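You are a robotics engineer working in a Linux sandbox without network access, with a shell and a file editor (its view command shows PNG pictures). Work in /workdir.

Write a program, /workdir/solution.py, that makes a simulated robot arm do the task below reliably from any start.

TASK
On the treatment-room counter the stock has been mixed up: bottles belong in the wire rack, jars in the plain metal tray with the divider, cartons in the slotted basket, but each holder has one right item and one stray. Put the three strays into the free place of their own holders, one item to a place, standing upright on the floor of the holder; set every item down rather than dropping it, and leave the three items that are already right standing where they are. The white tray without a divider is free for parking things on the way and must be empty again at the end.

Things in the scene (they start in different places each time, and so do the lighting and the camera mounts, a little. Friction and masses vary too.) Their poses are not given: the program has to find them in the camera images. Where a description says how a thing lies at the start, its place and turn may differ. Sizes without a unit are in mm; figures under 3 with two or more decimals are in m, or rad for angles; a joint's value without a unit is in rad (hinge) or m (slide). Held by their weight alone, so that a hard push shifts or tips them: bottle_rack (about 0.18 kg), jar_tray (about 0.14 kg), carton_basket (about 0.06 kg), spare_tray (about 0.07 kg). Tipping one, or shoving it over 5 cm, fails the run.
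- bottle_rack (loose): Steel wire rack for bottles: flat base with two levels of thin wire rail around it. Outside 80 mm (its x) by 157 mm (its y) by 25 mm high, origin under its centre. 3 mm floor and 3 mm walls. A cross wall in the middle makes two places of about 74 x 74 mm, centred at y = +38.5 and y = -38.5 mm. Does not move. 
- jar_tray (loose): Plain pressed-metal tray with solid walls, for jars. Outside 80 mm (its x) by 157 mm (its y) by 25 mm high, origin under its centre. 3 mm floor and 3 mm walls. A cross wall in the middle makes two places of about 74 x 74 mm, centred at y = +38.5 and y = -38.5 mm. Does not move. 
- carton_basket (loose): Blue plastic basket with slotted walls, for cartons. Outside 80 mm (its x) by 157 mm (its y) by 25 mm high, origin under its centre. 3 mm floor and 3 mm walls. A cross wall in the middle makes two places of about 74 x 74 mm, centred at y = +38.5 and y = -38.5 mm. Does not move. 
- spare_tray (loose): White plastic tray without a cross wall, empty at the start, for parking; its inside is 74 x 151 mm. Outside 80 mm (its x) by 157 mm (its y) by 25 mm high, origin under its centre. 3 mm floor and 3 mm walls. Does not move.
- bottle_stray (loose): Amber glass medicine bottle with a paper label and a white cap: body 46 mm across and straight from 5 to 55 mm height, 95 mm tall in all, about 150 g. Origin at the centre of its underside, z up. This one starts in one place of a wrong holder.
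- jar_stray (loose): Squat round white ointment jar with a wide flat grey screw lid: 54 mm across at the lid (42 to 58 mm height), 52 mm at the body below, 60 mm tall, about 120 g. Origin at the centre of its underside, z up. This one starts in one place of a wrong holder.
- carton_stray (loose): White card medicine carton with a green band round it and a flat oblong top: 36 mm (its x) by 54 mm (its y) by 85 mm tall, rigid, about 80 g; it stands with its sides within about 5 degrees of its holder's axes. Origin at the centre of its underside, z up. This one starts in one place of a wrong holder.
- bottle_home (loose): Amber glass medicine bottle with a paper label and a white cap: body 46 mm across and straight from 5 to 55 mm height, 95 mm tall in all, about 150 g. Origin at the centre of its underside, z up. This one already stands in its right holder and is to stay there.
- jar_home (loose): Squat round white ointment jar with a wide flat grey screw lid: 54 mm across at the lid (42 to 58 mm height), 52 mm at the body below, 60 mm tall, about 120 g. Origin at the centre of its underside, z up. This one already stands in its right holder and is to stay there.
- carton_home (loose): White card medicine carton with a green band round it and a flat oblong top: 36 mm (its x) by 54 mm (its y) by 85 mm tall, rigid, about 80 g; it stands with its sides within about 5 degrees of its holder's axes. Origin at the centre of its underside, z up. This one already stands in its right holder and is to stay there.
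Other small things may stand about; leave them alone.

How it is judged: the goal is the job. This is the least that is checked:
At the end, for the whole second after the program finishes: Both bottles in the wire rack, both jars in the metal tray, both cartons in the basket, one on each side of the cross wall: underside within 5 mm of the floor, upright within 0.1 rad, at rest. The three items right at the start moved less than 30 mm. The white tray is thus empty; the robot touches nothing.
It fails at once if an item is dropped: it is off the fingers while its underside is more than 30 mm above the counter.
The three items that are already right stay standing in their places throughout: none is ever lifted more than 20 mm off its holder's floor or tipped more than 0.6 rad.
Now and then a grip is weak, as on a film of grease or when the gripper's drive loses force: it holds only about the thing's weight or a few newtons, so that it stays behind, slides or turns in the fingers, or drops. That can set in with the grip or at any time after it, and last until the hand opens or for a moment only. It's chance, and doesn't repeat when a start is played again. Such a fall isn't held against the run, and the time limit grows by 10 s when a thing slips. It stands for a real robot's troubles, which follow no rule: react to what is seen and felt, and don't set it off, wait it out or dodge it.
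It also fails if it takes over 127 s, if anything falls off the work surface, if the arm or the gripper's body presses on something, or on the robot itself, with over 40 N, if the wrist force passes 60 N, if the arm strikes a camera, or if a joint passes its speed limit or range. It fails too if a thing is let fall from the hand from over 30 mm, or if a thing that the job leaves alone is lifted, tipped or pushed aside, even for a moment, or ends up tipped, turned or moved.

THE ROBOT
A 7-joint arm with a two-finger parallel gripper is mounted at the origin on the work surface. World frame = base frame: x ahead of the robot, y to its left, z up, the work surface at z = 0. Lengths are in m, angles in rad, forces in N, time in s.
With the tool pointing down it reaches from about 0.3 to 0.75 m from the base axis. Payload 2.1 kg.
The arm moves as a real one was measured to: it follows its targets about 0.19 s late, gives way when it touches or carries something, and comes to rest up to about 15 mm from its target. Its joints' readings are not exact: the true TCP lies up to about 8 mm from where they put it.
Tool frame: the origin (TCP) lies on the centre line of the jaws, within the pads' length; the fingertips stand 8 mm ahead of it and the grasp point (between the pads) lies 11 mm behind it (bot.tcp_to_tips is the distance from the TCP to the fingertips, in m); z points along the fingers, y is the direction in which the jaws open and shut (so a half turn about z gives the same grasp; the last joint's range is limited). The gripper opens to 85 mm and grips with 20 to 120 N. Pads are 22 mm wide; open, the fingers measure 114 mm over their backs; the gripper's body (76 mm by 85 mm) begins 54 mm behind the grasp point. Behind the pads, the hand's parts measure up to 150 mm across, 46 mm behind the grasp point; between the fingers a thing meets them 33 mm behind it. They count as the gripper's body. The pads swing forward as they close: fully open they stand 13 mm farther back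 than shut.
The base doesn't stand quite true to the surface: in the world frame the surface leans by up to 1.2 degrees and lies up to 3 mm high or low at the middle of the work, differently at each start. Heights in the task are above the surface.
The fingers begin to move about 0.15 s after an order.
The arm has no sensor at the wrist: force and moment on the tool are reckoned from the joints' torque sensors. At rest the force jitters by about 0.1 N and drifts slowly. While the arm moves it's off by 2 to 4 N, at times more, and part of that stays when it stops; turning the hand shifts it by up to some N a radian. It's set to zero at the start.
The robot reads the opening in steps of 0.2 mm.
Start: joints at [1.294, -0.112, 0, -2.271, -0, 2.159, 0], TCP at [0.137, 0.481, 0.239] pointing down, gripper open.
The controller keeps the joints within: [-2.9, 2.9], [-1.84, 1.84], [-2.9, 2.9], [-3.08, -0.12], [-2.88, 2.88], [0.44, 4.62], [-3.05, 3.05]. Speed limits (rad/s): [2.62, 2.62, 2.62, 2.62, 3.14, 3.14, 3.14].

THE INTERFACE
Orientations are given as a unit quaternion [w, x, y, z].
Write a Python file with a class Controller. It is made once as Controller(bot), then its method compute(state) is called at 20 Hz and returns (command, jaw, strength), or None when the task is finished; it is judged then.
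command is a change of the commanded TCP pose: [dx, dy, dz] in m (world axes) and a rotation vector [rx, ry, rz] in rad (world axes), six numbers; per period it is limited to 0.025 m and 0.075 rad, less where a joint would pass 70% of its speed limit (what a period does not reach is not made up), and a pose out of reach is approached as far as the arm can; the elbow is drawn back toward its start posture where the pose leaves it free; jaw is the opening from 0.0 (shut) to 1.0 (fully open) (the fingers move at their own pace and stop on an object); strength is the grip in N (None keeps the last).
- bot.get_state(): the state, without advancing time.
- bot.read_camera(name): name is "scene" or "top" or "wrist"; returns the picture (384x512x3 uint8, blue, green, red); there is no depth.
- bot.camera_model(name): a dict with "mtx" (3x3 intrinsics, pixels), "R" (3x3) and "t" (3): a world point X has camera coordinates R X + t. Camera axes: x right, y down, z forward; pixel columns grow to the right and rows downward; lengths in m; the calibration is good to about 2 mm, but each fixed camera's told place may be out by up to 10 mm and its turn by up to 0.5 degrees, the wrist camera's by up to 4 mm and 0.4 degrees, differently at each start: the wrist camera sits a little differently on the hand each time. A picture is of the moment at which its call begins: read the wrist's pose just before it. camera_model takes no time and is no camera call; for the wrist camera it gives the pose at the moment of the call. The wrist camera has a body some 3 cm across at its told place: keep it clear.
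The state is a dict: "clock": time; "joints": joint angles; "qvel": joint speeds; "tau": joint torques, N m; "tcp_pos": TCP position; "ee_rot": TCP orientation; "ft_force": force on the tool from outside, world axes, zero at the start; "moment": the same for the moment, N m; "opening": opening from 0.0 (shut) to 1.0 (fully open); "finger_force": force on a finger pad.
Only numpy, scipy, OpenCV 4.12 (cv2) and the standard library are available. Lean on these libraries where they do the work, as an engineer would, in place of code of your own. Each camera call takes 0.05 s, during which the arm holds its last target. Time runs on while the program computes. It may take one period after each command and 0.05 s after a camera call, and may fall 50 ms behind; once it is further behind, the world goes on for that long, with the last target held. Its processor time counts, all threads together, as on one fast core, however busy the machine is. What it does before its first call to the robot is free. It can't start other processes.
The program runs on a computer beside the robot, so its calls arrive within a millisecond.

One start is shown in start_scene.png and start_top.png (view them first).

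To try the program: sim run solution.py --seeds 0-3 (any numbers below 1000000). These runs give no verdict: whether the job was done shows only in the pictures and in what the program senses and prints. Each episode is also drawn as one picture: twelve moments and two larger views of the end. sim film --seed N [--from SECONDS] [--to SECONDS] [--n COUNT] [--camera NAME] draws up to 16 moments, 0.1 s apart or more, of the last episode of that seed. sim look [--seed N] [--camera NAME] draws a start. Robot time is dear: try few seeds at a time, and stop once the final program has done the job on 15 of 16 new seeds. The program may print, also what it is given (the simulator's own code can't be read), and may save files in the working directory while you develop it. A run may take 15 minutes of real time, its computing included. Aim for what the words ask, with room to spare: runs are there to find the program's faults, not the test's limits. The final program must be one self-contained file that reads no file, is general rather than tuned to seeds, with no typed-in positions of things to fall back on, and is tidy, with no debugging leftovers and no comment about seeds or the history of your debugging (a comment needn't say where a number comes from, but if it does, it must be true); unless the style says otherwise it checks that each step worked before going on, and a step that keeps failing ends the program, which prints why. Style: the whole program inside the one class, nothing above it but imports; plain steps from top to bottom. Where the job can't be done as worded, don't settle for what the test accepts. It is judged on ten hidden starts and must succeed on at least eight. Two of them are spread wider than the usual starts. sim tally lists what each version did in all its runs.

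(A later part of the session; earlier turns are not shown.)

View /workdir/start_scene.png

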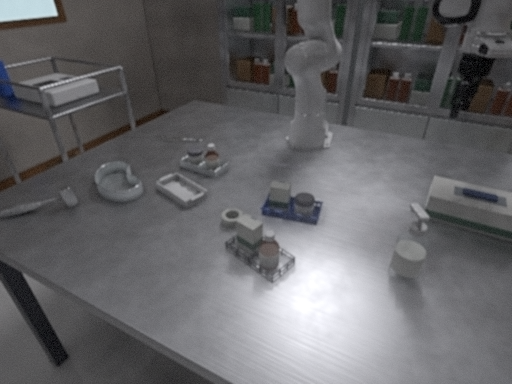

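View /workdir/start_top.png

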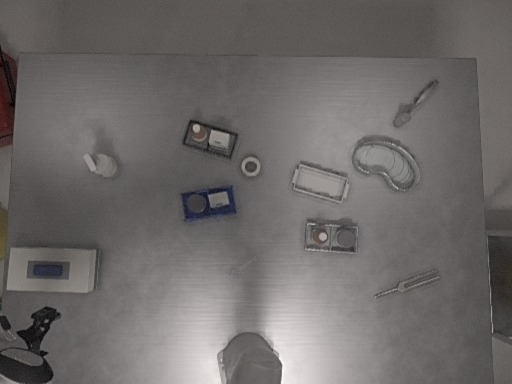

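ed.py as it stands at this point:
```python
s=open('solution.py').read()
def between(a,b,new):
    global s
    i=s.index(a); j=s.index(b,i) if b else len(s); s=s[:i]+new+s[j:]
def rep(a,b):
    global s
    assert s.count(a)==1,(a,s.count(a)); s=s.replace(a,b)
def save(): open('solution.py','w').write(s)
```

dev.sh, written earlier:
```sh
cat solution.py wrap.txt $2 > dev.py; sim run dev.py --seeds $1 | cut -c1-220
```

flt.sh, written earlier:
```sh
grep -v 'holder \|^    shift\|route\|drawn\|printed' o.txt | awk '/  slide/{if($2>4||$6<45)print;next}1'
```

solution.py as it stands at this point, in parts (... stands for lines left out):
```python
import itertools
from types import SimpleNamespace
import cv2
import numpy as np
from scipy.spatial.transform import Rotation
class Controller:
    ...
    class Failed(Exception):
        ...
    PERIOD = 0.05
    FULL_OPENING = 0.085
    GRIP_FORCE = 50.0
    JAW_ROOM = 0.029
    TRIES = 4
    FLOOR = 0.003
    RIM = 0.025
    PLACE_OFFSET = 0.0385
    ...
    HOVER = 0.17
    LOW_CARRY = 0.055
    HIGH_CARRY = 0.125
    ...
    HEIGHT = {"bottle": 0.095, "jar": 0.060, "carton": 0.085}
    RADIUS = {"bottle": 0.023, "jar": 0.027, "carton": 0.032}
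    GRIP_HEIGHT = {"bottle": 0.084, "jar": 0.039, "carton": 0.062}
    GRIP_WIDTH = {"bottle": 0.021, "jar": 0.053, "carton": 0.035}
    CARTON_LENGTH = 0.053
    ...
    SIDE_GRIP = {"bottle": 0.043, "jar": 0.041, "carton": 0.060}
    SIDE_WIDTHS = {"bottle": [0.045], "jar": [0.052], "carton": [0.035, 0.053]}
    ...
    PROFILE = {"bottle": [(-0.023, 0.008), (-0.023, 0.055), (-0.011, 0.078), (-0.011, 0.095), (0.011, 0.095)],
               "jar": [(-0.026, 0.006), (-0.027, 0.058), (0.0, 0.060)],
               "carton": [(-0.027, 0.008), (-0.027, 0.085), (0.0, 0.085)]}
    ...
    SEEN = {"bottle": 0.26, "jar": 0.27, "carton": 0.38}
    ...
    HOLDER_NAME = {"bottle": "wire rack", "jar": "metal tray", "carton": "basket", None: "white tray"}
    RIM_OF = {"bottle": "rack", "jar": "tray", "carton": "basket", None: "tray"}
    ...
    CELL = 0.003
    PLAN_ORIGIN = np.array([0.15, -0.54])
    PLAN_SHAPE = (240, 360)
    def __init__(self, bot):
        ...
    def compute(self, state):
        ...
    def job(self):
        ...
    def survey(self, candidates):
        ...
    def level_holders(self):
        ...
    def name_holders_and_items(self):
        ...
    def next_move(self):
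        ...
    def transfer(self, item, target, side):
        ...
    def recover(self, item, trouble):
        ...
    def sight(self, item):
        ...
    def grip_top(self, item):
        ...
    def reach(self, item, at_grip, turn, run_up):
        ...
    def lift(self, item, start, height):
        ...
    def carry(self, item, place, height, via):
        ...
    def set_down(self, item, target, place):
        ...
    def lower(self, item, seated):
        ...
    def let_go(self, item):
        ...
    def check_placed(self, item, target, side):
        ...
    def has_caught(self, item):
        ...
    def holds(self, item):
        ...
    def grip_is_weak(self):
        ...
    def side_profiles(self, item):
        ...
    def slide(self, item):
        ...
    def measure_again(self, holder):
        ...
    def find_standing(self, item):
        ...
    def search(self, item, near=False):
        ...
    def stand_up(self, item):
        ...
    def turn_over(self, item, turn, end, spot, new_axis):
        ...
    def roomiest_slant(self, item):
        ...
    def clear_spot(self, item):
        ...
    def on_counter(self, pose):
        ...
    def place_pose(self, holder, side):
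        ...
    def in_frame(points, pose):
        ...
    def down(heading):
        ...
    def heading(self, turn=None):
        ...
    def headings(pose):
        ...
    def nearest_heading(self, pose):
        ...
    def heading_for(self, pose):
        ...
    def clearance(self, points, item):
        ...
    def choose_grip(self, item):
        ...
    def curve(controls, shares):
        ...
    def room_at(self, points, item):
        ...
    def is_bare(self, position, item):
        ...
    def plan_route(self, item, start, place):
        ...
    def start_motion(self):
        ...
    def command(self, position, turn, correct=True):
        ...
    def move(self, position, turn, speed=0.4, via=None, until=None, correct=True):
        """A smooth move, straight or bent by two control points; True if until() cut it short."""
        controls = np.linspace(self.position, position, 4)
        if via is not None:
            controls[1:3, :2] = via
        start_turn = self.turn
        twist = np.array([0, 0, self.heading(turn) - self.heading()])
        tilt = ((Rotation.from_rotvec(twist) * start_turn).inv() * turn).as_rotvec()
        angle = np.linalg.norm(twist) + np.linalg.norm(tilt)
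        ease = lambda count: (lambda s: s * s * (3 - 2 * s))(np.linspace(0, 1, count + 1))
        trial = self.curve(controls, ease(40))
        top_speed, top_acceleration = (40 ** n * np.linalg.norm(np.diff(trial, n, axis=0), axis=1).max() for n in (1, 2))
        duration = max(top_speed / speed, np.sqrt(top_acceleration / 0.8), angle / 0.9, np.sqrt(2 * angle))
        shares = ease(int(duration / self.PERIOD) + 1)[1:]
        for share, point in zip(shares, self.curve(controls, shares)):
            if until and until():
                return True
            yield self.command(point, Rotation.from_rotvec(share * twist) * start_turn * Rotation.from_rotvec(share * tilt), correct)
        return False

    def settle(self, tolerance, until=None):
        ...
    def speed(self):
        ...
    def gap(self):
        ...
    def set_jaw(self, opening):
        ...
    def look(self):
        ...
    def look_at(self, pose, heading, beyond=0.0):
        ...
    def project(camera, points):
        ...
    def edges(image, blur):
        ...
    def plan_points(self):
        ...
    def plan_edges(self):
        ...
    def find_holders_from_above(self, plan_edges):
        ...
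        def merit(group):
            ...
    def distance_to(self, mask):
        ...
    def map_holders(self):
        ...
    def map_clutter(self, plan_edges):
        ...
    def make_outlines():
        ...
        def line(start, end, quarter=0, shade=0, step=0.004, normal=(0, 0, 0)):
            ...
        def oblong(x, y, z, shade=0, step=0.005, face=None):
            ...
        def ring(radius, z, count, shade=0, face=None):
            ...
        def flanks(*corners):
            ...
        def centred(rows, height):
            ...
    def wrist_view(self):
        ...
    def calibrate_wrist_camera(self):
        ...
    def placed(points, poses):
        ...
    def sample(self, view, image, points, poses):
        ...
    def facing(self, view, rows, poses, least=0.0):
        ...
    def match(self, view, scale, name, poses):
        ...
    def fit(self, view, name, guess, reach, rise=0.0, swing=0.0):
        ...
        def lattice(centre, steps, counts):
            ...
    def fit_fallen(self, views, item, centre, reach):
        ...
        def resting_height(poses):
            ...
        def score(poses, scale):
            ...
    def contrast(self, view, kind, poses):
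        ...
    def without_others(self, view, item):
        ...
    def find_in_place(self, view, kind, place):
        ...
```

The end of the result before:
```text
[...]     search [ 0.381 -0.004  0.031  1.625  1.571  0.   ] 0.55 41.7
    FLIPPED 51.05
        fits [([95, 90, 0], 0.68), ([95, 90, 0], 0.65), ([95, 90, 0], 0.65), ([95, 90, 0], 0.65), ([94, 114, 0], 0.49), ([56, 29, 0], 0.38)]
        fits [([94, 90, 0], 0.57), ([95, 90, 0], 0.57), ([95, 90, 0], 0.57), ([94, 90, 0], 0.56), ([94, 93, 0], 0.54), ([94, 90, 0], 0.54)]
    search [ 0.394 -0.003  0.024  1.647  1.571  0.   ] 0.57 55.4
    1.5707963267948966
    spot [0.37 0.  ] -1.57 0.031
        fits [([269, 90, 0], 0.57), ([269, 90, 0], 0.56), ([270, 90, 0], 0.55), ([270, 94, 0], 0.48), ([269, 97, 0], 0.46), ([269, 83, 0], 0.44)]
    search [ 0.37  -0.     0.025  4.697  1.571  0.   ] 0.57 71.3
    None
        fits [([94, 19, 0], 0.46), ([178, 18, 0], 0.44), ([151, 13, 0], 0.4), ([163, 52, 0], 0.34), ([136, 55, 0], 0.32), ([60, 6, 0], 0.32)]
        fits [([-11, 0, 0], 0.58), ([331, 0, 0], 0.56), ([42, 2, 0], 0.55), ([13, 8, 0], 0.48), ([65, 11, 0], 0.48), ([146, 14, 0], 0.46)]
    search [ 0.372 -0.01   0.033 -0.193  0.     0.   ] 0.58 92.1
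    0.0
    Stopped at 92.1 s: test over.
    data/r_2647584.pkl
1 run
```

```bash
cd /workdir; python3 - <<'E'
import pickle,numpy as np
np.set_printoptions(precision=2,suppress=True,linewidth=190)
pics,log=pickle.load(open('data/r_2647584.pkl','rb'))
for st,p,r in [l for l in log if 24<=l[0]['clock']<=52 or 72<l[0]['clock']<88][::10]:
    print('%.1f'%st['clock'],(p*1000).round(),((st['tcp_pos']-p)*1000).round(),st['ft_force'].round(),'%.1f %.0f'%(st['opening']*85,st['finger_force']),st['joints'],abs(st['qvel']).max().round(1))
E
sim film --seed 26 --from 42 --to 51 --n 16 --camera wrist
```

```text
24.0 [379.  23.  59.] [ -0.   0. -17.] [0. 1. 0.] 82.1 0 [ 0.06  0.   -0.   -2.79  0.    2.8   1.57] 0.0
24.5 [379.  23. 154.] [  8.   1. -55.] [ 1.  0. -4.] 82.1 0 [ 0.06 -0.16 -0.   -2.76  0.    2.6   1.57] 0.8
25.0 [380.  18. 168.] [-2.  5.  8.] [ 2.  2. -2.] 81.1 0 [ 0.06 -0.4  -0.   -2.74  0.    2.36  1.57] 0.1
25.5 [381.  -8. 129.] [-10.  10.  24.] [-1.  1.  1.] 80.9 0 [ 0.08 -0.32 -0.21 -2.74  0.27  2.35  1.21] 1.3
26.0 [382. -26. 100.] [-2. 11. 11.] [-2.  1. -2.] 80.9 0 [ 0.05  0.01 -0.42 -2.57  0.71  2.12  0.62] 0.7
26.5 [382. -27.  99.] [ 6. -3. -6.] [-1.  2.  1.] 80.9 0 [-0.06  0.15 -0.37 -2.47  0.79  2.01  0.49] 0.2
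27.0 [382. -27.  99.] [ 4. -2. -2.] [-1.  1. -3.] 80.9 0 [-0.15  0.15 -0.3  -2.47  0.79  1.99  0.49] 0.2
27.5 [382. -16.  89.] [ 0. -7. 12.] [-0.  1. -2.] 80.9 0 [-0.21  0.13 -0.24 -2.49  0.79  1.99  0.49] 0.1
28.0 [380.  13.  60.] [ -1. -12.  24.] [1. 1. 1.] 80.9 0 [-0.23  0.14 -0.16 -2.53  0.85  2.06  0.47] 0.2
28.5 [379.  23.  50.] [-2. -4.  2.] [-1.  2.  1.] 80.9 0 [-0.24  0.21 -0.09 -2.54  0.91  2.14  0.43] 0.1
29.0 [379.  23.  50.] [-1. -2.  1.] [-0. -0.  0.] 80.9 0 [-0.28  0.22 -0.05 -2.54  0.92  2.15  0.43] 0.1
29.5 [379.  23.  50.] [ 1. -0.  1.] [-1.  1. -3.] 51.2 52 [-0.31  0.21 -0.01 -2.54  0.92  2.16  0.43] 0.1
30.0 [380.  23.  91.] [  3.  -0. -38.] [-2.  1. -4.] 51.2 52 [-0.33  0.21  0.01 -2.54  0.92  2.16  0.43] 0.1
30.5 [381.  23. 159.] [  8.  -1. -42.] [-1.  2. -5.] 51.2 52 [-0.34  0.04  0.01 -2.55  0.83  2.05  0.57] 0.4
31.0 [381.  23. 175.] [-2.  1. -8.] [-2.  1. -5.] 51.2 52 [-0.36 -0.11  0.   -2.57  0.77  1.96  0.67] 0.1
31.5 [381.  24. 170.] [-2. -4. -3.] [-1. -0. -3.] 51.2 52 [-0.32 -0.21  0.08 -2.61  0.63  2.1   0.86] 0.9
32.0 [381.  26. 162.] [-5. 11.  4.] [ 2.  0. -2.] 51.2 52 [-0.28 -0.39  0.43 -2.73  0.15  2.35  1.51] 1.6
32.5 [380.  27. 157.] [-10.  -8.  -1.] [-1.  2. -1.] 51.2 52 [-0.47 -0.34  0.88 -2.7  -0.46  2.26  2.19] 1.0
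33.0 [380.  27. 157.] [ 7. -0. -3.] [-2. -2. -1.] 51.2 52 [-0.5  -0.1   0.95 -2.55 -0.69  2.05  2.42] 0.2
33.5 [380.  27. 157.] [ 4.  4. -0.] [ 2. -0. -4.] 51.2 52 [-0.36 -0.08  0.83 -2.54 -0.71  2.    2.45] 0.3
34.0 [380.  27. 136.] [-0. -1. 19.] [ 2.  1. -2.] 51.2 52 [-0.24 -0.08  0.72 -2.56 -0.74  2.    2.47] 0.2
34.5 [380.  27.  86.] [-5. -5. 33.] [-1. -1. -2.] 51.2 52 [-0.13  0.03  0.61 -2.57 -0.84  2.02  2.59] 0.3
35.0 [380.  27.  60.] [-1. -0. 16.] [-0. -2. -0.] 51.2 52 [-0.02  0.17  0.48 -2.54 -0.92  2.06  2.69] 0.2
35.5 [380.  27.  46.] [ 1.  1. 14.] [-1. -0.  1.] 51.2 52 [ 0.08  0.21  0.36 -2.52 -0.95  2.09  2.73] 0.2
36.0 [380.  27.  32.] [-0. -0. 14.] [-0. -1. -1.] 51.2 52 [ 0.17  0.24  0.27 -2.52 -0.96  2.12  2.75] 0.2
36.5 [380.  27.  18.] [ 0.  0. 14.] [-2. -0. -2.] 51.2 52 [ 0.25  0.28  0.19 -2.51 -0.97  2.14  2.77] 0.2
37.0 [380.  27.  17.] [ 2. -0. 10.] [-2.  1.  2.] 64.1 0 [ 0.32  0.3   0.12 -2.5  -0.98  2.16  2.78] 0.1
37.5 [379.  45.  35.] [  5. -17.  -8.] [-2. -2. -0.] 80.9 0 [ 0.37  0.3   0.07 -2.5  -0.98  2.17  2.78] 0.1
38.0 [377.  83.  73.] [  5.  -8. -21.] [ 1. -1. -3.] 80.9 0 [ 0.48  0.26  0.08 -2.46 -0.83  2.1   2.73] 0.3
38.5 [377.  83. 107.] [  2.   2. -23.] [-0.  1. -3.] 80.9 0 [ 0.5   0.15  0.05 -2.47 -0.73  2.07  2.62] 0.5
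39.0 [377.  83. 162.] [  2.  -5. -19.] [ 2.  2. -2.] 80.9 0 [ 0.44 -0.19 -0.08 -2.63 -0.43  2.27  2.19] 1.0
39.5 [378.  70. 178.] [-8. 10.  6.] [ 0.  1. -3.] 80.9 0 [ 0.44 -0.41 -0.21 -2.72 -0.17  2.31  1.87] 0.2
40.0 [383. -10. 193.] [-5. 40. -9.] [ 1.  4. -2.] 85.0 0 [ 0.35 -0.41 -0.27 -2.71 -0.16  2.31  1.71] 0.5
40.5 [384. -22. 196.] [ 4. -1. -3.] [ 1.  2. -3.] 85.0 0 [ 0.24 -0.41 -0.31 -2.69 -0.16  2.3   1.57] 0.1
41.1 [380.  47. 196.] [  4. -40.   1.] [-3. -2. -2.] 85.0 0 [ 0.22 -0.42 -0.21 -2.68 -0.11  2.27  1.59] 0.4
41.6 [378.  82. 196.] [-2. -4.  4.] [ 1. -1. -2.] 85.0 0 [ 0.27 -0.42 -0.06 -2.68 -0.04  2.27  1.74] 0.1
42.6 [380.  41. 165.] [-6. 35. 27.] [-1.  5.  0.] 80.9 0 [ 0.27 -0.4  -0.1  -2.69  0.02  2.28  1.69] 0.7
43.1 [383. -38. 103.] [-7. 41. 32.] [-1.  4.  0.] 80.9 0 [ 0.27 -0.23 -0.5  -2.7   0.47  2.32  0.96] 1.8
43.6 [385. -64.  83.] [1. 3. 3.] [-1.  2.  1.] 80.9 0 [ 0.07  0.21 -0.58 -2.43  0.8   1.97  0.43] 0.6
44.1 [385. -64.  83.] [ 7.  2. -7.] [ 0. -0. -1.] 80.9 0 [-0.06  0.27 -0.45 -2.38  0.81  1.95  0.41] 0.3
44.6 [385. -64.  83.] [ 5. -1.  1.] [ 2.  2. -1.] 80.9 0 [-0.17  0.24 -0.36 -2.4   0.79  1.95  0.41] 0.2
45.1 [384. -59.  78.] [-2. -2.  9.] [ 1.  1. -2.] 80.9 0 [-0.25  0.22 -0.28 -2.41  0.77  1.95  0.42] 0.1
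45.6 [383. -30.  49.] [ -3. -15.  20.] [-1.  2. -0.] 80.9 0 [-0.29  0.22 -0.19 -2.45  0.78  2.03  0.43] 0.2
46.1 [382. -15.  34.] [-1. -6.  7.] [-1.  0. -0.] 80.9 0 [-0.32  0.28 -0.1  -2.47  0.85  2.11  0.41] 0.1
46.6 [382. -15.  34.] [ 0. -4.  1.] [0. 3. 2.] 80.9 0 [-0.37  0.29 -0.05 -2.47  0.86  2.13  0.39] 0.1
47.1 [382. -15.  34.] [2. 0. 1.] [-0.  2. -0.] 80.9 0 [-0.4   0.29 -0.   -2.47  0.86  2.15  0.39] 0.1
47.6 [382. -15.  34.] [2. 1. 1.] [-0.  3.  1.] 48.5 51 [-0.43  0.29  0.02 -2.48  0.86  2.15  0.39] 0.1
48.1 [383. -14.  77.] [  3.  -1. -38.] [ 1.  2. -1.] 48.7 4 [-0.45  0.28  0.05 -2.48  0.85  2.15  0.41] 0.2
48.6 [384. -14.  81.] [ 5. -3. -7.] [ 3. -0. -3.] 50.4 0 [-0.46  0.18  0.05 -2.5   0.81  2.11  0.48] 0.0
49.1 [384. -23.  90.] [  3.   7. -17.] [1. 1. 0.] 80.9 0 [-0.46  0.18  0.06 -2.5   0.81  2.11  0.48] 0.0
49.6 [386. -68. 135.] [ -1.  26. -26.] [-2.  3. -2.] 80.9 0 [-0.52  0.12  0.04 -2.46  0.72  1.99  0.52] 0.3
50.1 [387. -70. 146.] [-2.  2. -9.] [ 1.  3. -3.] 80.9 0 [-0.55  0.07  0.02 -2.42  0.65  1.92  0.57] 0.2
50.6 [387. -70. 167.] [  5.   2. -11.] [-1.  1. -2.] 80.9 0 [-0.48 -0.14  0.11 -2.53  0.46  2.14  0.83] 0.8
51.1 [387. -69. 179.] [-7.  2. -2.] [-0.  4. -1.] 80.9 0 [-0.44 -0.36  0.25 -2.69  0.2   2.31  1.16] 0.3
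51.6 [390. -49. 243.] [ -1. -14. -40.] [ 0.  0. -3.] 85.0 0 [-0.41 -0.41  0.25 -2.66  0.15  2.27  1.24] 0.4
72.1 [369. -54. 195.] [0. 3. 1.] [ 0.  3. -3.] 81.3 0 [-0.02 -0.45 -0.13 -2.72 -0.07  2.27 -1.66] 0.0
72.6 [369. -55. 187.] [-1.  0.  7.] [-0.  2. -1.] 80.9 0 [-0.07 -0.44 -0.07 -2.72 -0.07  2.27 -1.56] 0.5
73.1 [369. -56. 173.] [-4.  1. 10.] [1. 1. 1.] 80.9 0 [-0.14 -0.4   0.04 -2.71 -0.1   2.27 -1.2 ] 0.9
73.6 [369. -57. 155.] [ 0.  0. 11.] [ 0. -1. -1.] 80.9 0 [-0.2  -0.28  0.13 -2.63 -0.14  2.21 -0.72] 1.0
74.1 [369. -58. 135.] [ 1. -4. 12.] [-1.  1.  2.] 80.9 0 [-0.24 -0.09  0.15 -2.48 -0.12  2.06 -0.26] 0.8
74.6 [369. -59. 115.] [ 1. -1. 10.] [-0.  1.  1.] 80.9 0 [-0.27  0.06  0.08 -2.36  0.05  1.96  0.08] 0.6
75.1 [369. -60.  97.] [ 1. -0.  7.] [-0.  2.  0.] 80.9 0 [-0.34  0.16  0.01 -2.33  0.28  1.94  0.3 ] 0.5
75.6 [369. -60.  84.] [-0.  1.  9.] [0. 4. 0.] 80.9 0 [-0.42  0.19 -0.02 -2.37  0.51  1.95  0.42] 0.4
76.1 [370. -61.  78.] [-0.  1. -0.] [-1.  3.  0.] 80.9 0 [-0.48  0.19 -0.03 -2.46  0.69  2.03  0.45] 0.3
76.6 [370. -57.  73.] [-1. -5.  2.] [1. 4. 0.] 80.9 0 [-0.51  0.18 -0.03 -2.49  0.74  2.05  0.45] 0.0
77.1 [370. -30.  46.] [ -0. -14.  20.] [ 1. -1. -1.] 80.9 0 [-0.51  0.18  0.01 -2.53  0.81  2.11  0.45] 0.2
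77.6 [370. -11.  28.] [-3. -8. 10.] [-2.  1.  2.] 80.9 0 [-0.51  0.24  0.07 -2.55  0.89  2.19  0.41] 0.2
78.1 [370. -11.  28.] [-2. -2.  2.] [-1.  3. -1.] 80.9 0 [-0.51  0.27  0.09 -2.55  0.9   2.21  0.39] 0.0
78.6 [370. -11.  28.] [1. 0. 2.] [0. 2. 1.] 51.4 52 [-0.51  0.27  0.1  -2.54  0.91  2.21  0.39] 0.0
79.1 [371. -11.  68.] [  2.  -1. -37.] [-1.  3. -2.] 51.4 52 [-0.52  0.26  0.11 -2.54  0.91  2.21  0.39] 0.1
79.6 [372. -10.  81.] [  8.  -4. -11.] [ 0.  2. -4.] 51.4 52 [-0.52  0.15  0.11 -2.56  0.87  2.16  0.47] 0.2
80.1 [372.  -4.  87.] [ -1.  -4. -12.] [-1.  1. -4.] 51.4 52 [-0.43 -0.03  0.21 -2.69  0.69  2.41  0.78] 1.3
80.6 [372.   2.  94.] [-4.  7. -0.] [ 0.  1. -4.] 51.4 52 [-0.48 -0.23  0.62 -2.81 -0.09  2.61  1.76] 2.1
81.1 [372.   5.  97.] [-10. -11.  11.] [-1.  0. -5.] 51.4 52 [-0.66 -0.11  1.03 -2.69 -0.76  2.22  2.51] 1.0
81.6 [372.   5.  97.] [ 6.  3. -7.] [ 0.  0. -2.] 51.4 52 [-0.5   0.15  0.89 -2.54 -0.9   2.03  2.66] 0.4
82.1 [372.   5.  97.] [ 4.  4. -6.] [ 1.  1. -4.] 51.4 52 [-0.32  0.13  0.73 -2.55 -0.9   2.02  2.67] 0.3
82.6 [372.   5.  97.] [ 1. -5.  5.] [ 0.  0. -3.] 51.4 52 [-0.19  0.08  0.61 -2.57 -0.89  2.02  2.67] 0.2
83.1 [372.   5.  83.] [-1. -2. 13.] [-0. -1. -1.] 51.4 52 [-0.09  0.08  0.5  -2.58 -0.88  2.06  2.66] 0.2
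83.6 [372.   5.  69.] [-5. -1. 15.] [0. 1. 1.] 51.4 52 [ 0.    0.1   0.41 -2.59 -0.88  2.08  2.66] 0.2
84.1 [372.   5.  55.] [-2.  0. 16.] [-0. -0. -1.] 51.4 52 [ 0.08  0.15  0.32 -2.57 -0.9   2.1   2.69] 0.2
84.6 [372.   5.  41.] [ 1.  0. 15.] [-1. -1. -2.] 51.4 52 [ 0.16  0.2   0.24 -2.55 -0.93  2.12  2.73] 0.1
85.1 [372.   5.  33.] [ 1. -1. 11.] [0. 3. 4.] 51.4 52 [ 0.23  0.23  0.17 -2.55 -0.95  2.14  2.76] 0.1
85.6 [372.   5.  34.] [ 3. -2. 10.] [-2. -1.  1.] 80.9 0 [ 0.28  0.23  0.11 -2.55 -0.95  2.15  2.76] 0.1
86.1 [372.  48.  76.] [  4. -21. -30.] [-0. -1. -2.] 80.9 0 [ 0.35  0.23  0.09 -2.52 -0.89  2.14  2.75] 0.4
86.6 [372.  61.  98.] [ 4.  3. -9.] [ 2.  0. -4.] 80.9 0 [ 0.44  0.15  0.1  -2.48 -0.76  2.03  2.68] 0.1
87.1 [372.  61. 143.] [  3.  -0. -22.] [-1.  2. -2.] 80.9 0 [ 0.41 -0.05  0.02 -2.57 -0.59  2.15  2.43] 0.9
87.6 [372.  61. 176.] [-4. -6. -2.] [-1.  0. -2.] 80.9 0 [ 0.38 -0.38 -0.17 -2.72 -0.27  2.29  1.98] 0.7
picture: /workdir/pics/part_2_26.png
```

```bash
cd /workdir; python3 - <<'E'
from ed import *
rep("angle = np.linalg.norm(twist) + np.linalg.norm(tilt)","angle = np.hypot(np.linalg.norm(twist), 1.5 * np.linalg.norm(tilt))")
save()
E
bash dev.sh 27 flip.txt > o.txt; bash flt.sh | grep -v 'cells\|margin'; (cat inject.txt; echo "KINDS=['jar','bottle','carton']") > i2.txt; bash dev.sh 30-35 i2.txt > o.txt; bash flt.sh | grep -v 'cells\|margin\|sight\|contact' | cut -c1-150; grep drawn o.txt
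```

```text
seed 27: ran (62.25 s, 4.45 s of it while the program computed)
  peaks (forces smoothed over 0.04 s; joint_speed as a share of its limit): {'wrist_N': 6.97, 'joint_speed': 0.56}
    sight jar [ 0.509  0.248  0.011 -0.19 ] [ 0.9 -0.2  0.   0. ] 0.64 12.6
    spot [0.356 0.159] 1.99 0.026
        fits [([293, 90, 0], 0.59), ([293, 90, 0], 0.59), ([293, 90, 0], 0.59), ([293, 96, 0], 0.5), ([293, 99, 0], 0.48), ([292, 79, 0], 0.4)]
    search [0.36  0.174 0.028 5.111 1.571 0.   ] 0.59 40.9
    FLIPPED 56.2083
        fits [([291, 12, 0], 0.66), ([275, 12, 0], 0.62), ([-6, 0, 0], 0.6), ([205, 2, 0], 0.59), ([187, 3, 0], 0.55), ([-5, 180, 0], 0.49)]
        fits [([331, 7, 0], 0.6), ([-2, 0, 0], 0.59), ([2, 180, 0], 0.48), ([276, -4, 0], 0.47), ([132, 167, 0], 0.39), ([298, 32, 0], 0.37)]
    search [0.363 0.162 0.028 5.772 0.122 0.   ] 0.6 60.4
    0.1217554943094382
    Stopped at 60.4 s: test over.
    data/r_2657963.pkl
1 run
seed 30: ran (100.68 s, 8.53 s of it while the program computed)
  peaks (forces smoothed over 0.04 s; joint_speed as a share of its limit): {'wrist_N': 12.98, 'joint_speed': 0.41}
    spot [0.659 0.04 ] -1.51 0.026
    30.8 s: the jar met something above the floor of the white tray.
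    standing [0.661 0.037 0.004 3.505] 0.47
       again None [ 0.5 -0.6  0.  -5.4] 0.72
    placed jar [3.  0.7 0.  0. ] 0.46 44.7
    placed carton [ 2.3 -0.9  0.   1.8] 0.69 58.8
    INJECT bottle 65.3 0.055
    66.9 s: the bottle slipped from the fingers on the way.
        fits [([0, 79, 0], 0.8), ([1, 90, 0], 0.79), ([361, 90, 0], 0.77), ([183, 90, 0], 0.54), ([96, 89, 0], 0.51), ([269, 90, 0], 0.51)]
        fits [([0, 77, 0], 0.71), ([0, 79, 0], 0.7), ([360, 79, 0], 0.7), ([0, 79, 0], 0.7), ([360, 80, 0], 0.69), ([0, 90, 0], 0.6)]
    search [ 0.643 -0.225  0.038  0.005  1.346  0.   ] 0.71 73.3
    spot [ 0.697 -0.063] -1.66 0.026
    78.0 s: the bottle was not caught where it lay.
        fits [([0, 76, 0], 0.81), ([-1, 90, 0], 0.77), ([-1, 90, 0], 0.75), ([0, 104, 0], 0.58), ([270, 90, 0], 0.53), ([179, 90, 0], 0.51)]
        fits [([0, 78, 0], 0.73), ([0, 78, 0], 0.73), ([0, 77, 0], 0.72), ([360, 78, 0], 0.72), ([359, 90, 0], 0.61), ([-1, 90, 0], 0.61)]
    search [ 0.642 -0.225  0.038  0.008  1.359  0.   ] 0.73 83.8
    spot [ 0.697 -0.063] -1.66 0.026
    88.8 s: the bottle was not caught where it lay.
        fits [([0, 74, 0], 0.79), ([0, 90, 0], 0.76), ([-1, 104, 0], 0.59), ([-1, 36, 0], 0.58), ([179, 90, 0], 0.51), ([89, 90, 0], 0.51)]
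        fits [([360, 79, 0], 0.72), ([0, 78, 0], 0.72), ([0, 78, 0], 0.72), ([0, 78, 0], 0.72), ([0, 90, 0], 0.6), ([360, 90, 0], 0.6)]
    search [ 0.643 -0.225  0.037  6.284  1.371  0.   ] 0.72 94.3
    spot [ 0.697 -0.063] -1.66 0.026
    99.4 s: the bottle was not caught where it lay.
    Stopped at 99.4 s: the bottle could not be moved in 4 tries.
    data/r_2672502.pkl
seed 31: ran (121.11 s, 9.71 s of it while the program computed)
  peaks (forces smoothed over 0.04 s; joint_speed as a share of its limit): {'wrist_N': 10.62, 'joint_speed': 0.47}
    placed jar [ 2.1 -5.1  0.   0. ] 0.49 25.3
    INJECT carton 34.3 0.125
    35.5 s: the carton slipped from the fingers on the way.
    standing [ 0.332 -0.154  0.004  0.032] -0.01
        fits [([3, 90, 0], 0.86), ([3, 91, -2], 0.78), ([3, 86, 6], 0.69), ([3, 74, 87], 0.62), ([2, 90, 90], 0.6), ([2, 47, 8], 0.56)]
        fits [([3, 90, 0], 0.96), ([3, 90, 0], 0.96), ([3, 94, 4], 0.79), ([2, 70, 7], 0.7), ([92, 180, 0], 0.51), ([3, 180, 0], 0.46)]
    search [ 0.435 -0.118  0.02   0.05   1.571  0.   ] 0.96 42.9
    spot [ 0.357 -0.043] -1.69 0.026
        fits [([262, 90, 0], 0.88), ([262, 90, 0], 0.87), ([262, 79, 5], 0.7), ([263, 71, -1], 0.68), ([172, 0, 0], 0.48), ([-8, 0, 0], 0.48)]
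    search [ 0.358 -0.038  0.016  4.581  1.571  0.   ] 0.88 57.8
    standing [ 0.367 -0.042  0.006 -0.171] 0.1
        fits [([79, 0, 0], 0.62), ([138, 180, 0], 0.47), ([79, 180, 0], 0.46), ([21, 180, 0], 0.35), ([110, 180, 0], 0.34), ([110, 0, 0], 0.33)]
        fits [([79, 0, 0], 0.63), ([79, 0, 0], 0.63), ([79, 0, 0], 0.62), ([79, 180, 0], 0.55), ([80, 180, 0], 0.48), ([171, 180, 0], 0.44)]
    search [ 0.356 -0.054  0.038  1.384  0.     0.   ] 0.63 79.5
       again carton [-0.1  0.1  0.   4.4] 0.68
    placed carton [ -2.   -1.9   0.  -22. ] 0.71 94.9
    placed bottle [ 3.2 -1.   0.   0. ] 0.51 107.2
    placed jar [1.6 1.2 0.  0. ] 0.46 119.7
    Done at 119.7 s: every item stands in its own holder.
    data/r_2673588.pkl
seed 32: ran (113.27 s, 5.62 s of it while the program computed)
  peaks (forces smoothed over 0.04 s; joint_speed as a share of its limit): {'wrist_N': 10.51, 'joint_speed': 0.45}
    placed jar [ 4.7 -3.3  0.   0. ] 0.51 24.0
    placed carton [-0.6  1.2  0.   2.5] 0.64 36.3
    INJECT bottle 42.9 0.055
    44.5 s: the bottle slipped from the fingers on the way.
    standing [ 0.604 -0.216  0.008  0.002] 0.06
        fits [([42, 90, 0], 0.81), ([41, 90, 0], 0.81), ([42, 91, 0], 0.78), ([42, 92, 0], 0.77), ([43, 77, 0], 0.53), ([58, 31, 0], 0.48)]
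        fits [([42, 90, 0], 0.82), ([42, 90, 0], 0.82), ([41, 90, 0], 0.82), ([41, 90, 0], 0.82), ([41, 90, 0], 0.8), ([41, 90, 0], 0.79)]
    search [ 0.681 -0.183  0.029  0.726  1.571  0.   ] 0.82 50.0
    spot [ 0.661 -0.162] -1.81 0.032
        fits [([254, 90, 0], 0.77), ([254, 90, 0], 0.77), ([254, 90, 0], 0.77), ([254, 89, 0], 0.74), ([254, 89, 0], 0.74), ([254, 90, 0], 0.74)]
    search [ 0.66  -0.173  0.028  4.434  1.571  0.   ] 0.77 67.3
    standing [ 0.659 -0.169  0.008 -0.24 ] 0.53
    placed bottle [ 0.4 -0.9  0.   0. ] 0.58 94.9
       again jar [-1.7  0.6  0.  -3.3] 0.73
    placed jar [1.1 2.8 0.  0. ] 0.47 111.8
    Done at 111.8 s: every item stands in its own holder.
    data/r_2673051.pkl
seed 33: stopped at 137.01 s: out of time (137.01 s, 10.78 s of it while the program computed)
  peaks (forces smoothed over 0.04 s; joint_speed as a share of its limit): {'wrist_N': 14.18, 'joint_speed': 0.52}
    placed jar [-0.2 -4.3  0.   0. ] 0.45 23.6
    INJECT carton 33.5 0.125
    34.7 s: the carton slipped from the fingers on the way.
        fits [([144, 117, 92], 0.62), ([322, 117, 90], 0.56), ([57, 180, 0], 0.56), ([323, 90, 90], 0.52), ([324, 105, 90], 0.51), ([145, 73, 89], 0.5
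        fits [([145, 90, 90], 0.89), ([145, 90, 90], 0.88), ([324, 90, 90], 0.67), ([326, 90, 90], 0.66), ([326, 62, 87], 0.56), ([146, 103, 90], 0.56
    search [0.365 0.023 0.033 2.528 1.571 1.571] 0.89 40.7
    spot [ 0.39  -0.012] 1.54 0.029
        fits [([89, 90, 90], 0.9), ([89, 90, 90], 0.9), ([89, 95, 88], 0.84), ([90, 78, 87], 0.62), ([91, 94, -8], 0.53), ([87, 29, 92], 0.52)]
    search [ 0.391 -0.031  0.031  1.549  1.571  1.571] 0.9 55.2
    66.0 s: the carton slipped from the fingers on being turned.
    standing [ 0.402 -0.028  0.008  3.122] 0.51
    72.3 s: the carton was not caught.
    standing [ 0.401 -0.032  0.008  3.134] 0.45
        fits [([86, 90, 90], 0.95), ([86, 90, 90], 0.95), ([88, 73, 92], 0.67), ([87, 90, 0], 0.66), ([87, 90, 0], 0.66), ([87, 83, 1], 0.65)]
        fits [([86, 90, 90], 0.9), ([86, 90, 90], 0.89), ([87, 88, 87], 0.79), ([87, 90, 0], 0.68), ([87, 90, 0], 0.68), ([87, 84, 0], 0.62)]
    search [ 0.404 -0.03   0.027  1.508  1.571  1.571] 0.9 78.2
    spot [ 0.394 -0.072] 1.39 0.029
        fits [([79, 90, 90], 0.9), ([79, 90, 90], 0.9), ([79, 90, 0], 0.63), ([79, 90, 0], 0.63), ([83, 51, 84], 0.57), ([168, 0, 0], 0.56)]
    search [ 0.392 -0.089  0.028  1.38   1.571  1.571] 0.9 92.3
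    standing [ 0.401 -0.075  0.009  2.966] 0.62
    placed carton [ 2.  -2.1  0.  21.6] 0.72 120.3
    data/r_2674538.pkl
    placed bottle [1.6 5.1 0.  0. ] 0.56 133.5
seed 34: ran (87.02 s, 4.97 s of it while the program computed)
  peaks (forces smoothed over 0.04 s; joint_speed as a share of its limit): {'wrist_N': 8.64, 'joint_speed': 0.52}
    placed jar [ 4.8 -3.5  0.   0. ] 0.48 27.7
    placed carton [ 0.3 -1.   0.  -2.3] 0.84 42.5
    INJECT bottle 49.5 0.055
    51.1 s: the bottle slipped from the fingers on the way.
    standing [ 0.326 -0.183  0.002  0.127] -0.0
        fits [([0, 0, 0], 0.71), ([124, 29, 0], 0.44), ([181, 30, 0], 0.43), ([57, 24, 0], 0.43), ([139, 28, 0], 0.43), ([102, 108, 0], 0.4)]
        fits [([-9, 0, 0], 0.67), ([19, 18, 0], 0.35), ([55, 23, 0], 0.34), ([129, 34, 0], 0.34), ([146, 26, 0], 0.33), ([100, 35, 0], 0.31)]
    search [ 0.351 -0.147  0.047 -0.158  0.     0.   ] 0.67 56.3
       again bottle [0.3 0.3 0.  4.1] 0.68
    placed bottle [2.4 0.6 0.  0. ] 0.57 70.5
    placed jar [ 3.4 -3.4  0.   0. ] 0.51 85.7
    Done at 85.7 s: every item stands in its own holder.
    data/r_2683080.pkl
seed 35: ran (127.17 s, 11.62 s of it while the program computed)
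  peaks (forces smoothed over 0.04 s; joint_speed as a share of its limit): {'wrist_N': 7.35, 'joint_speed': 0.67}
       slide 22 -0.16 0.05 51.9 52.8
    placed jar [2.  0.2 0.  0. ] 0.41 26.2
    INJECT carton 32.8 0.055
    34.6 s: the carton slipped from the fingers on the way.
    standing [ 0.533 -0.318  0.004  0.226] 0.36
        fits [([190, 66, 7], 0.88), ([195, 103, 6], 0.76), ([191, 90, 0], 0.68), ([191, 71, 94], 0.68), ([192, 90, 90], 0.47), ([14, 97, -8], 0.47)]
        fits [([192, 66, 2], 0.9), ([192, 66, 1], 0.89), ([192, 89, 2], 0.62), ([193, 90, 0], 0.62), ([193, 90, 0], 0.62), ([13, 180, 0], 0.6)]
    search [ 0.509 -0.341  0.036  3.342  1.15   0.036] 0.9 42.5
    spot [ 0.387 -0.187] 1.12 0.028
        fits [([67, 90, 0], 0.85), ([66, 90, 0], 0.85), ([67, 92, -5], 0.73), ([66, 91, 5], 0.66), ([68, 0, 0], 0.48), ([68, 0, 0], 0.48)]
    search [ 0.378 -0.214  0.019  1.172  1.571  0.   ] 0.85 59.3
    standing [ 0.4   -0.194  0.007  2.645] 0.14
        fits [([65, 0, 0], 0.76), ([65, 0, 0], 0.65), ([65, 180, 0], 0.63), ([65, 180, 0], 0.58), ([163, 25, -11], 0.4), ([174, 90, 90], 0.33)]
        fits [([64, 0, 0], 0.71), ([64, 0, 0], 0.71), ([64, 0, 0], 0.7), ([64, 180, 0], 0.59), ([64, 180, 0], 0.58), ([153, 0, 0], 0.49)]
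    search [ 0.394 -0.188  0.044  1.115  0.     0.   ] 0.71 81.6
       again carton [ -2.8  -8.2   0.  -53.7] 0.62
    placed carton [ 0.5  0.3  0.  -3.6] 0.83 97.0
       again bottle [ 1.5 -1.1  0.   5.3] 0.64
    placed bottle [ 0.8 -3.5  0.   0. ] 0.57 112.3
    data/r_2688198.pkl
    placed jar [2.9 1.5 0.  0. ] 0.34 125.8
    Done at 125.8 s: every item stands in its own holder.
    data/r_2688384.pkl
6 run
seed 30 drawn, picture: /workdir/pics/film_36_30.png
seed 31 drawn, picture: /workdir/pics/film_36_31.png
seed 32 drawn, picture: /workdir/pics/film_36_32.png
seed 33 drawn, picture: /workdir/pics/film_36_33.png
seed 34 drawn, picture: /workdir/pics/film_36_34.png
seed 35 drawn, picture: /workdir/pics/film_36_35.png
```

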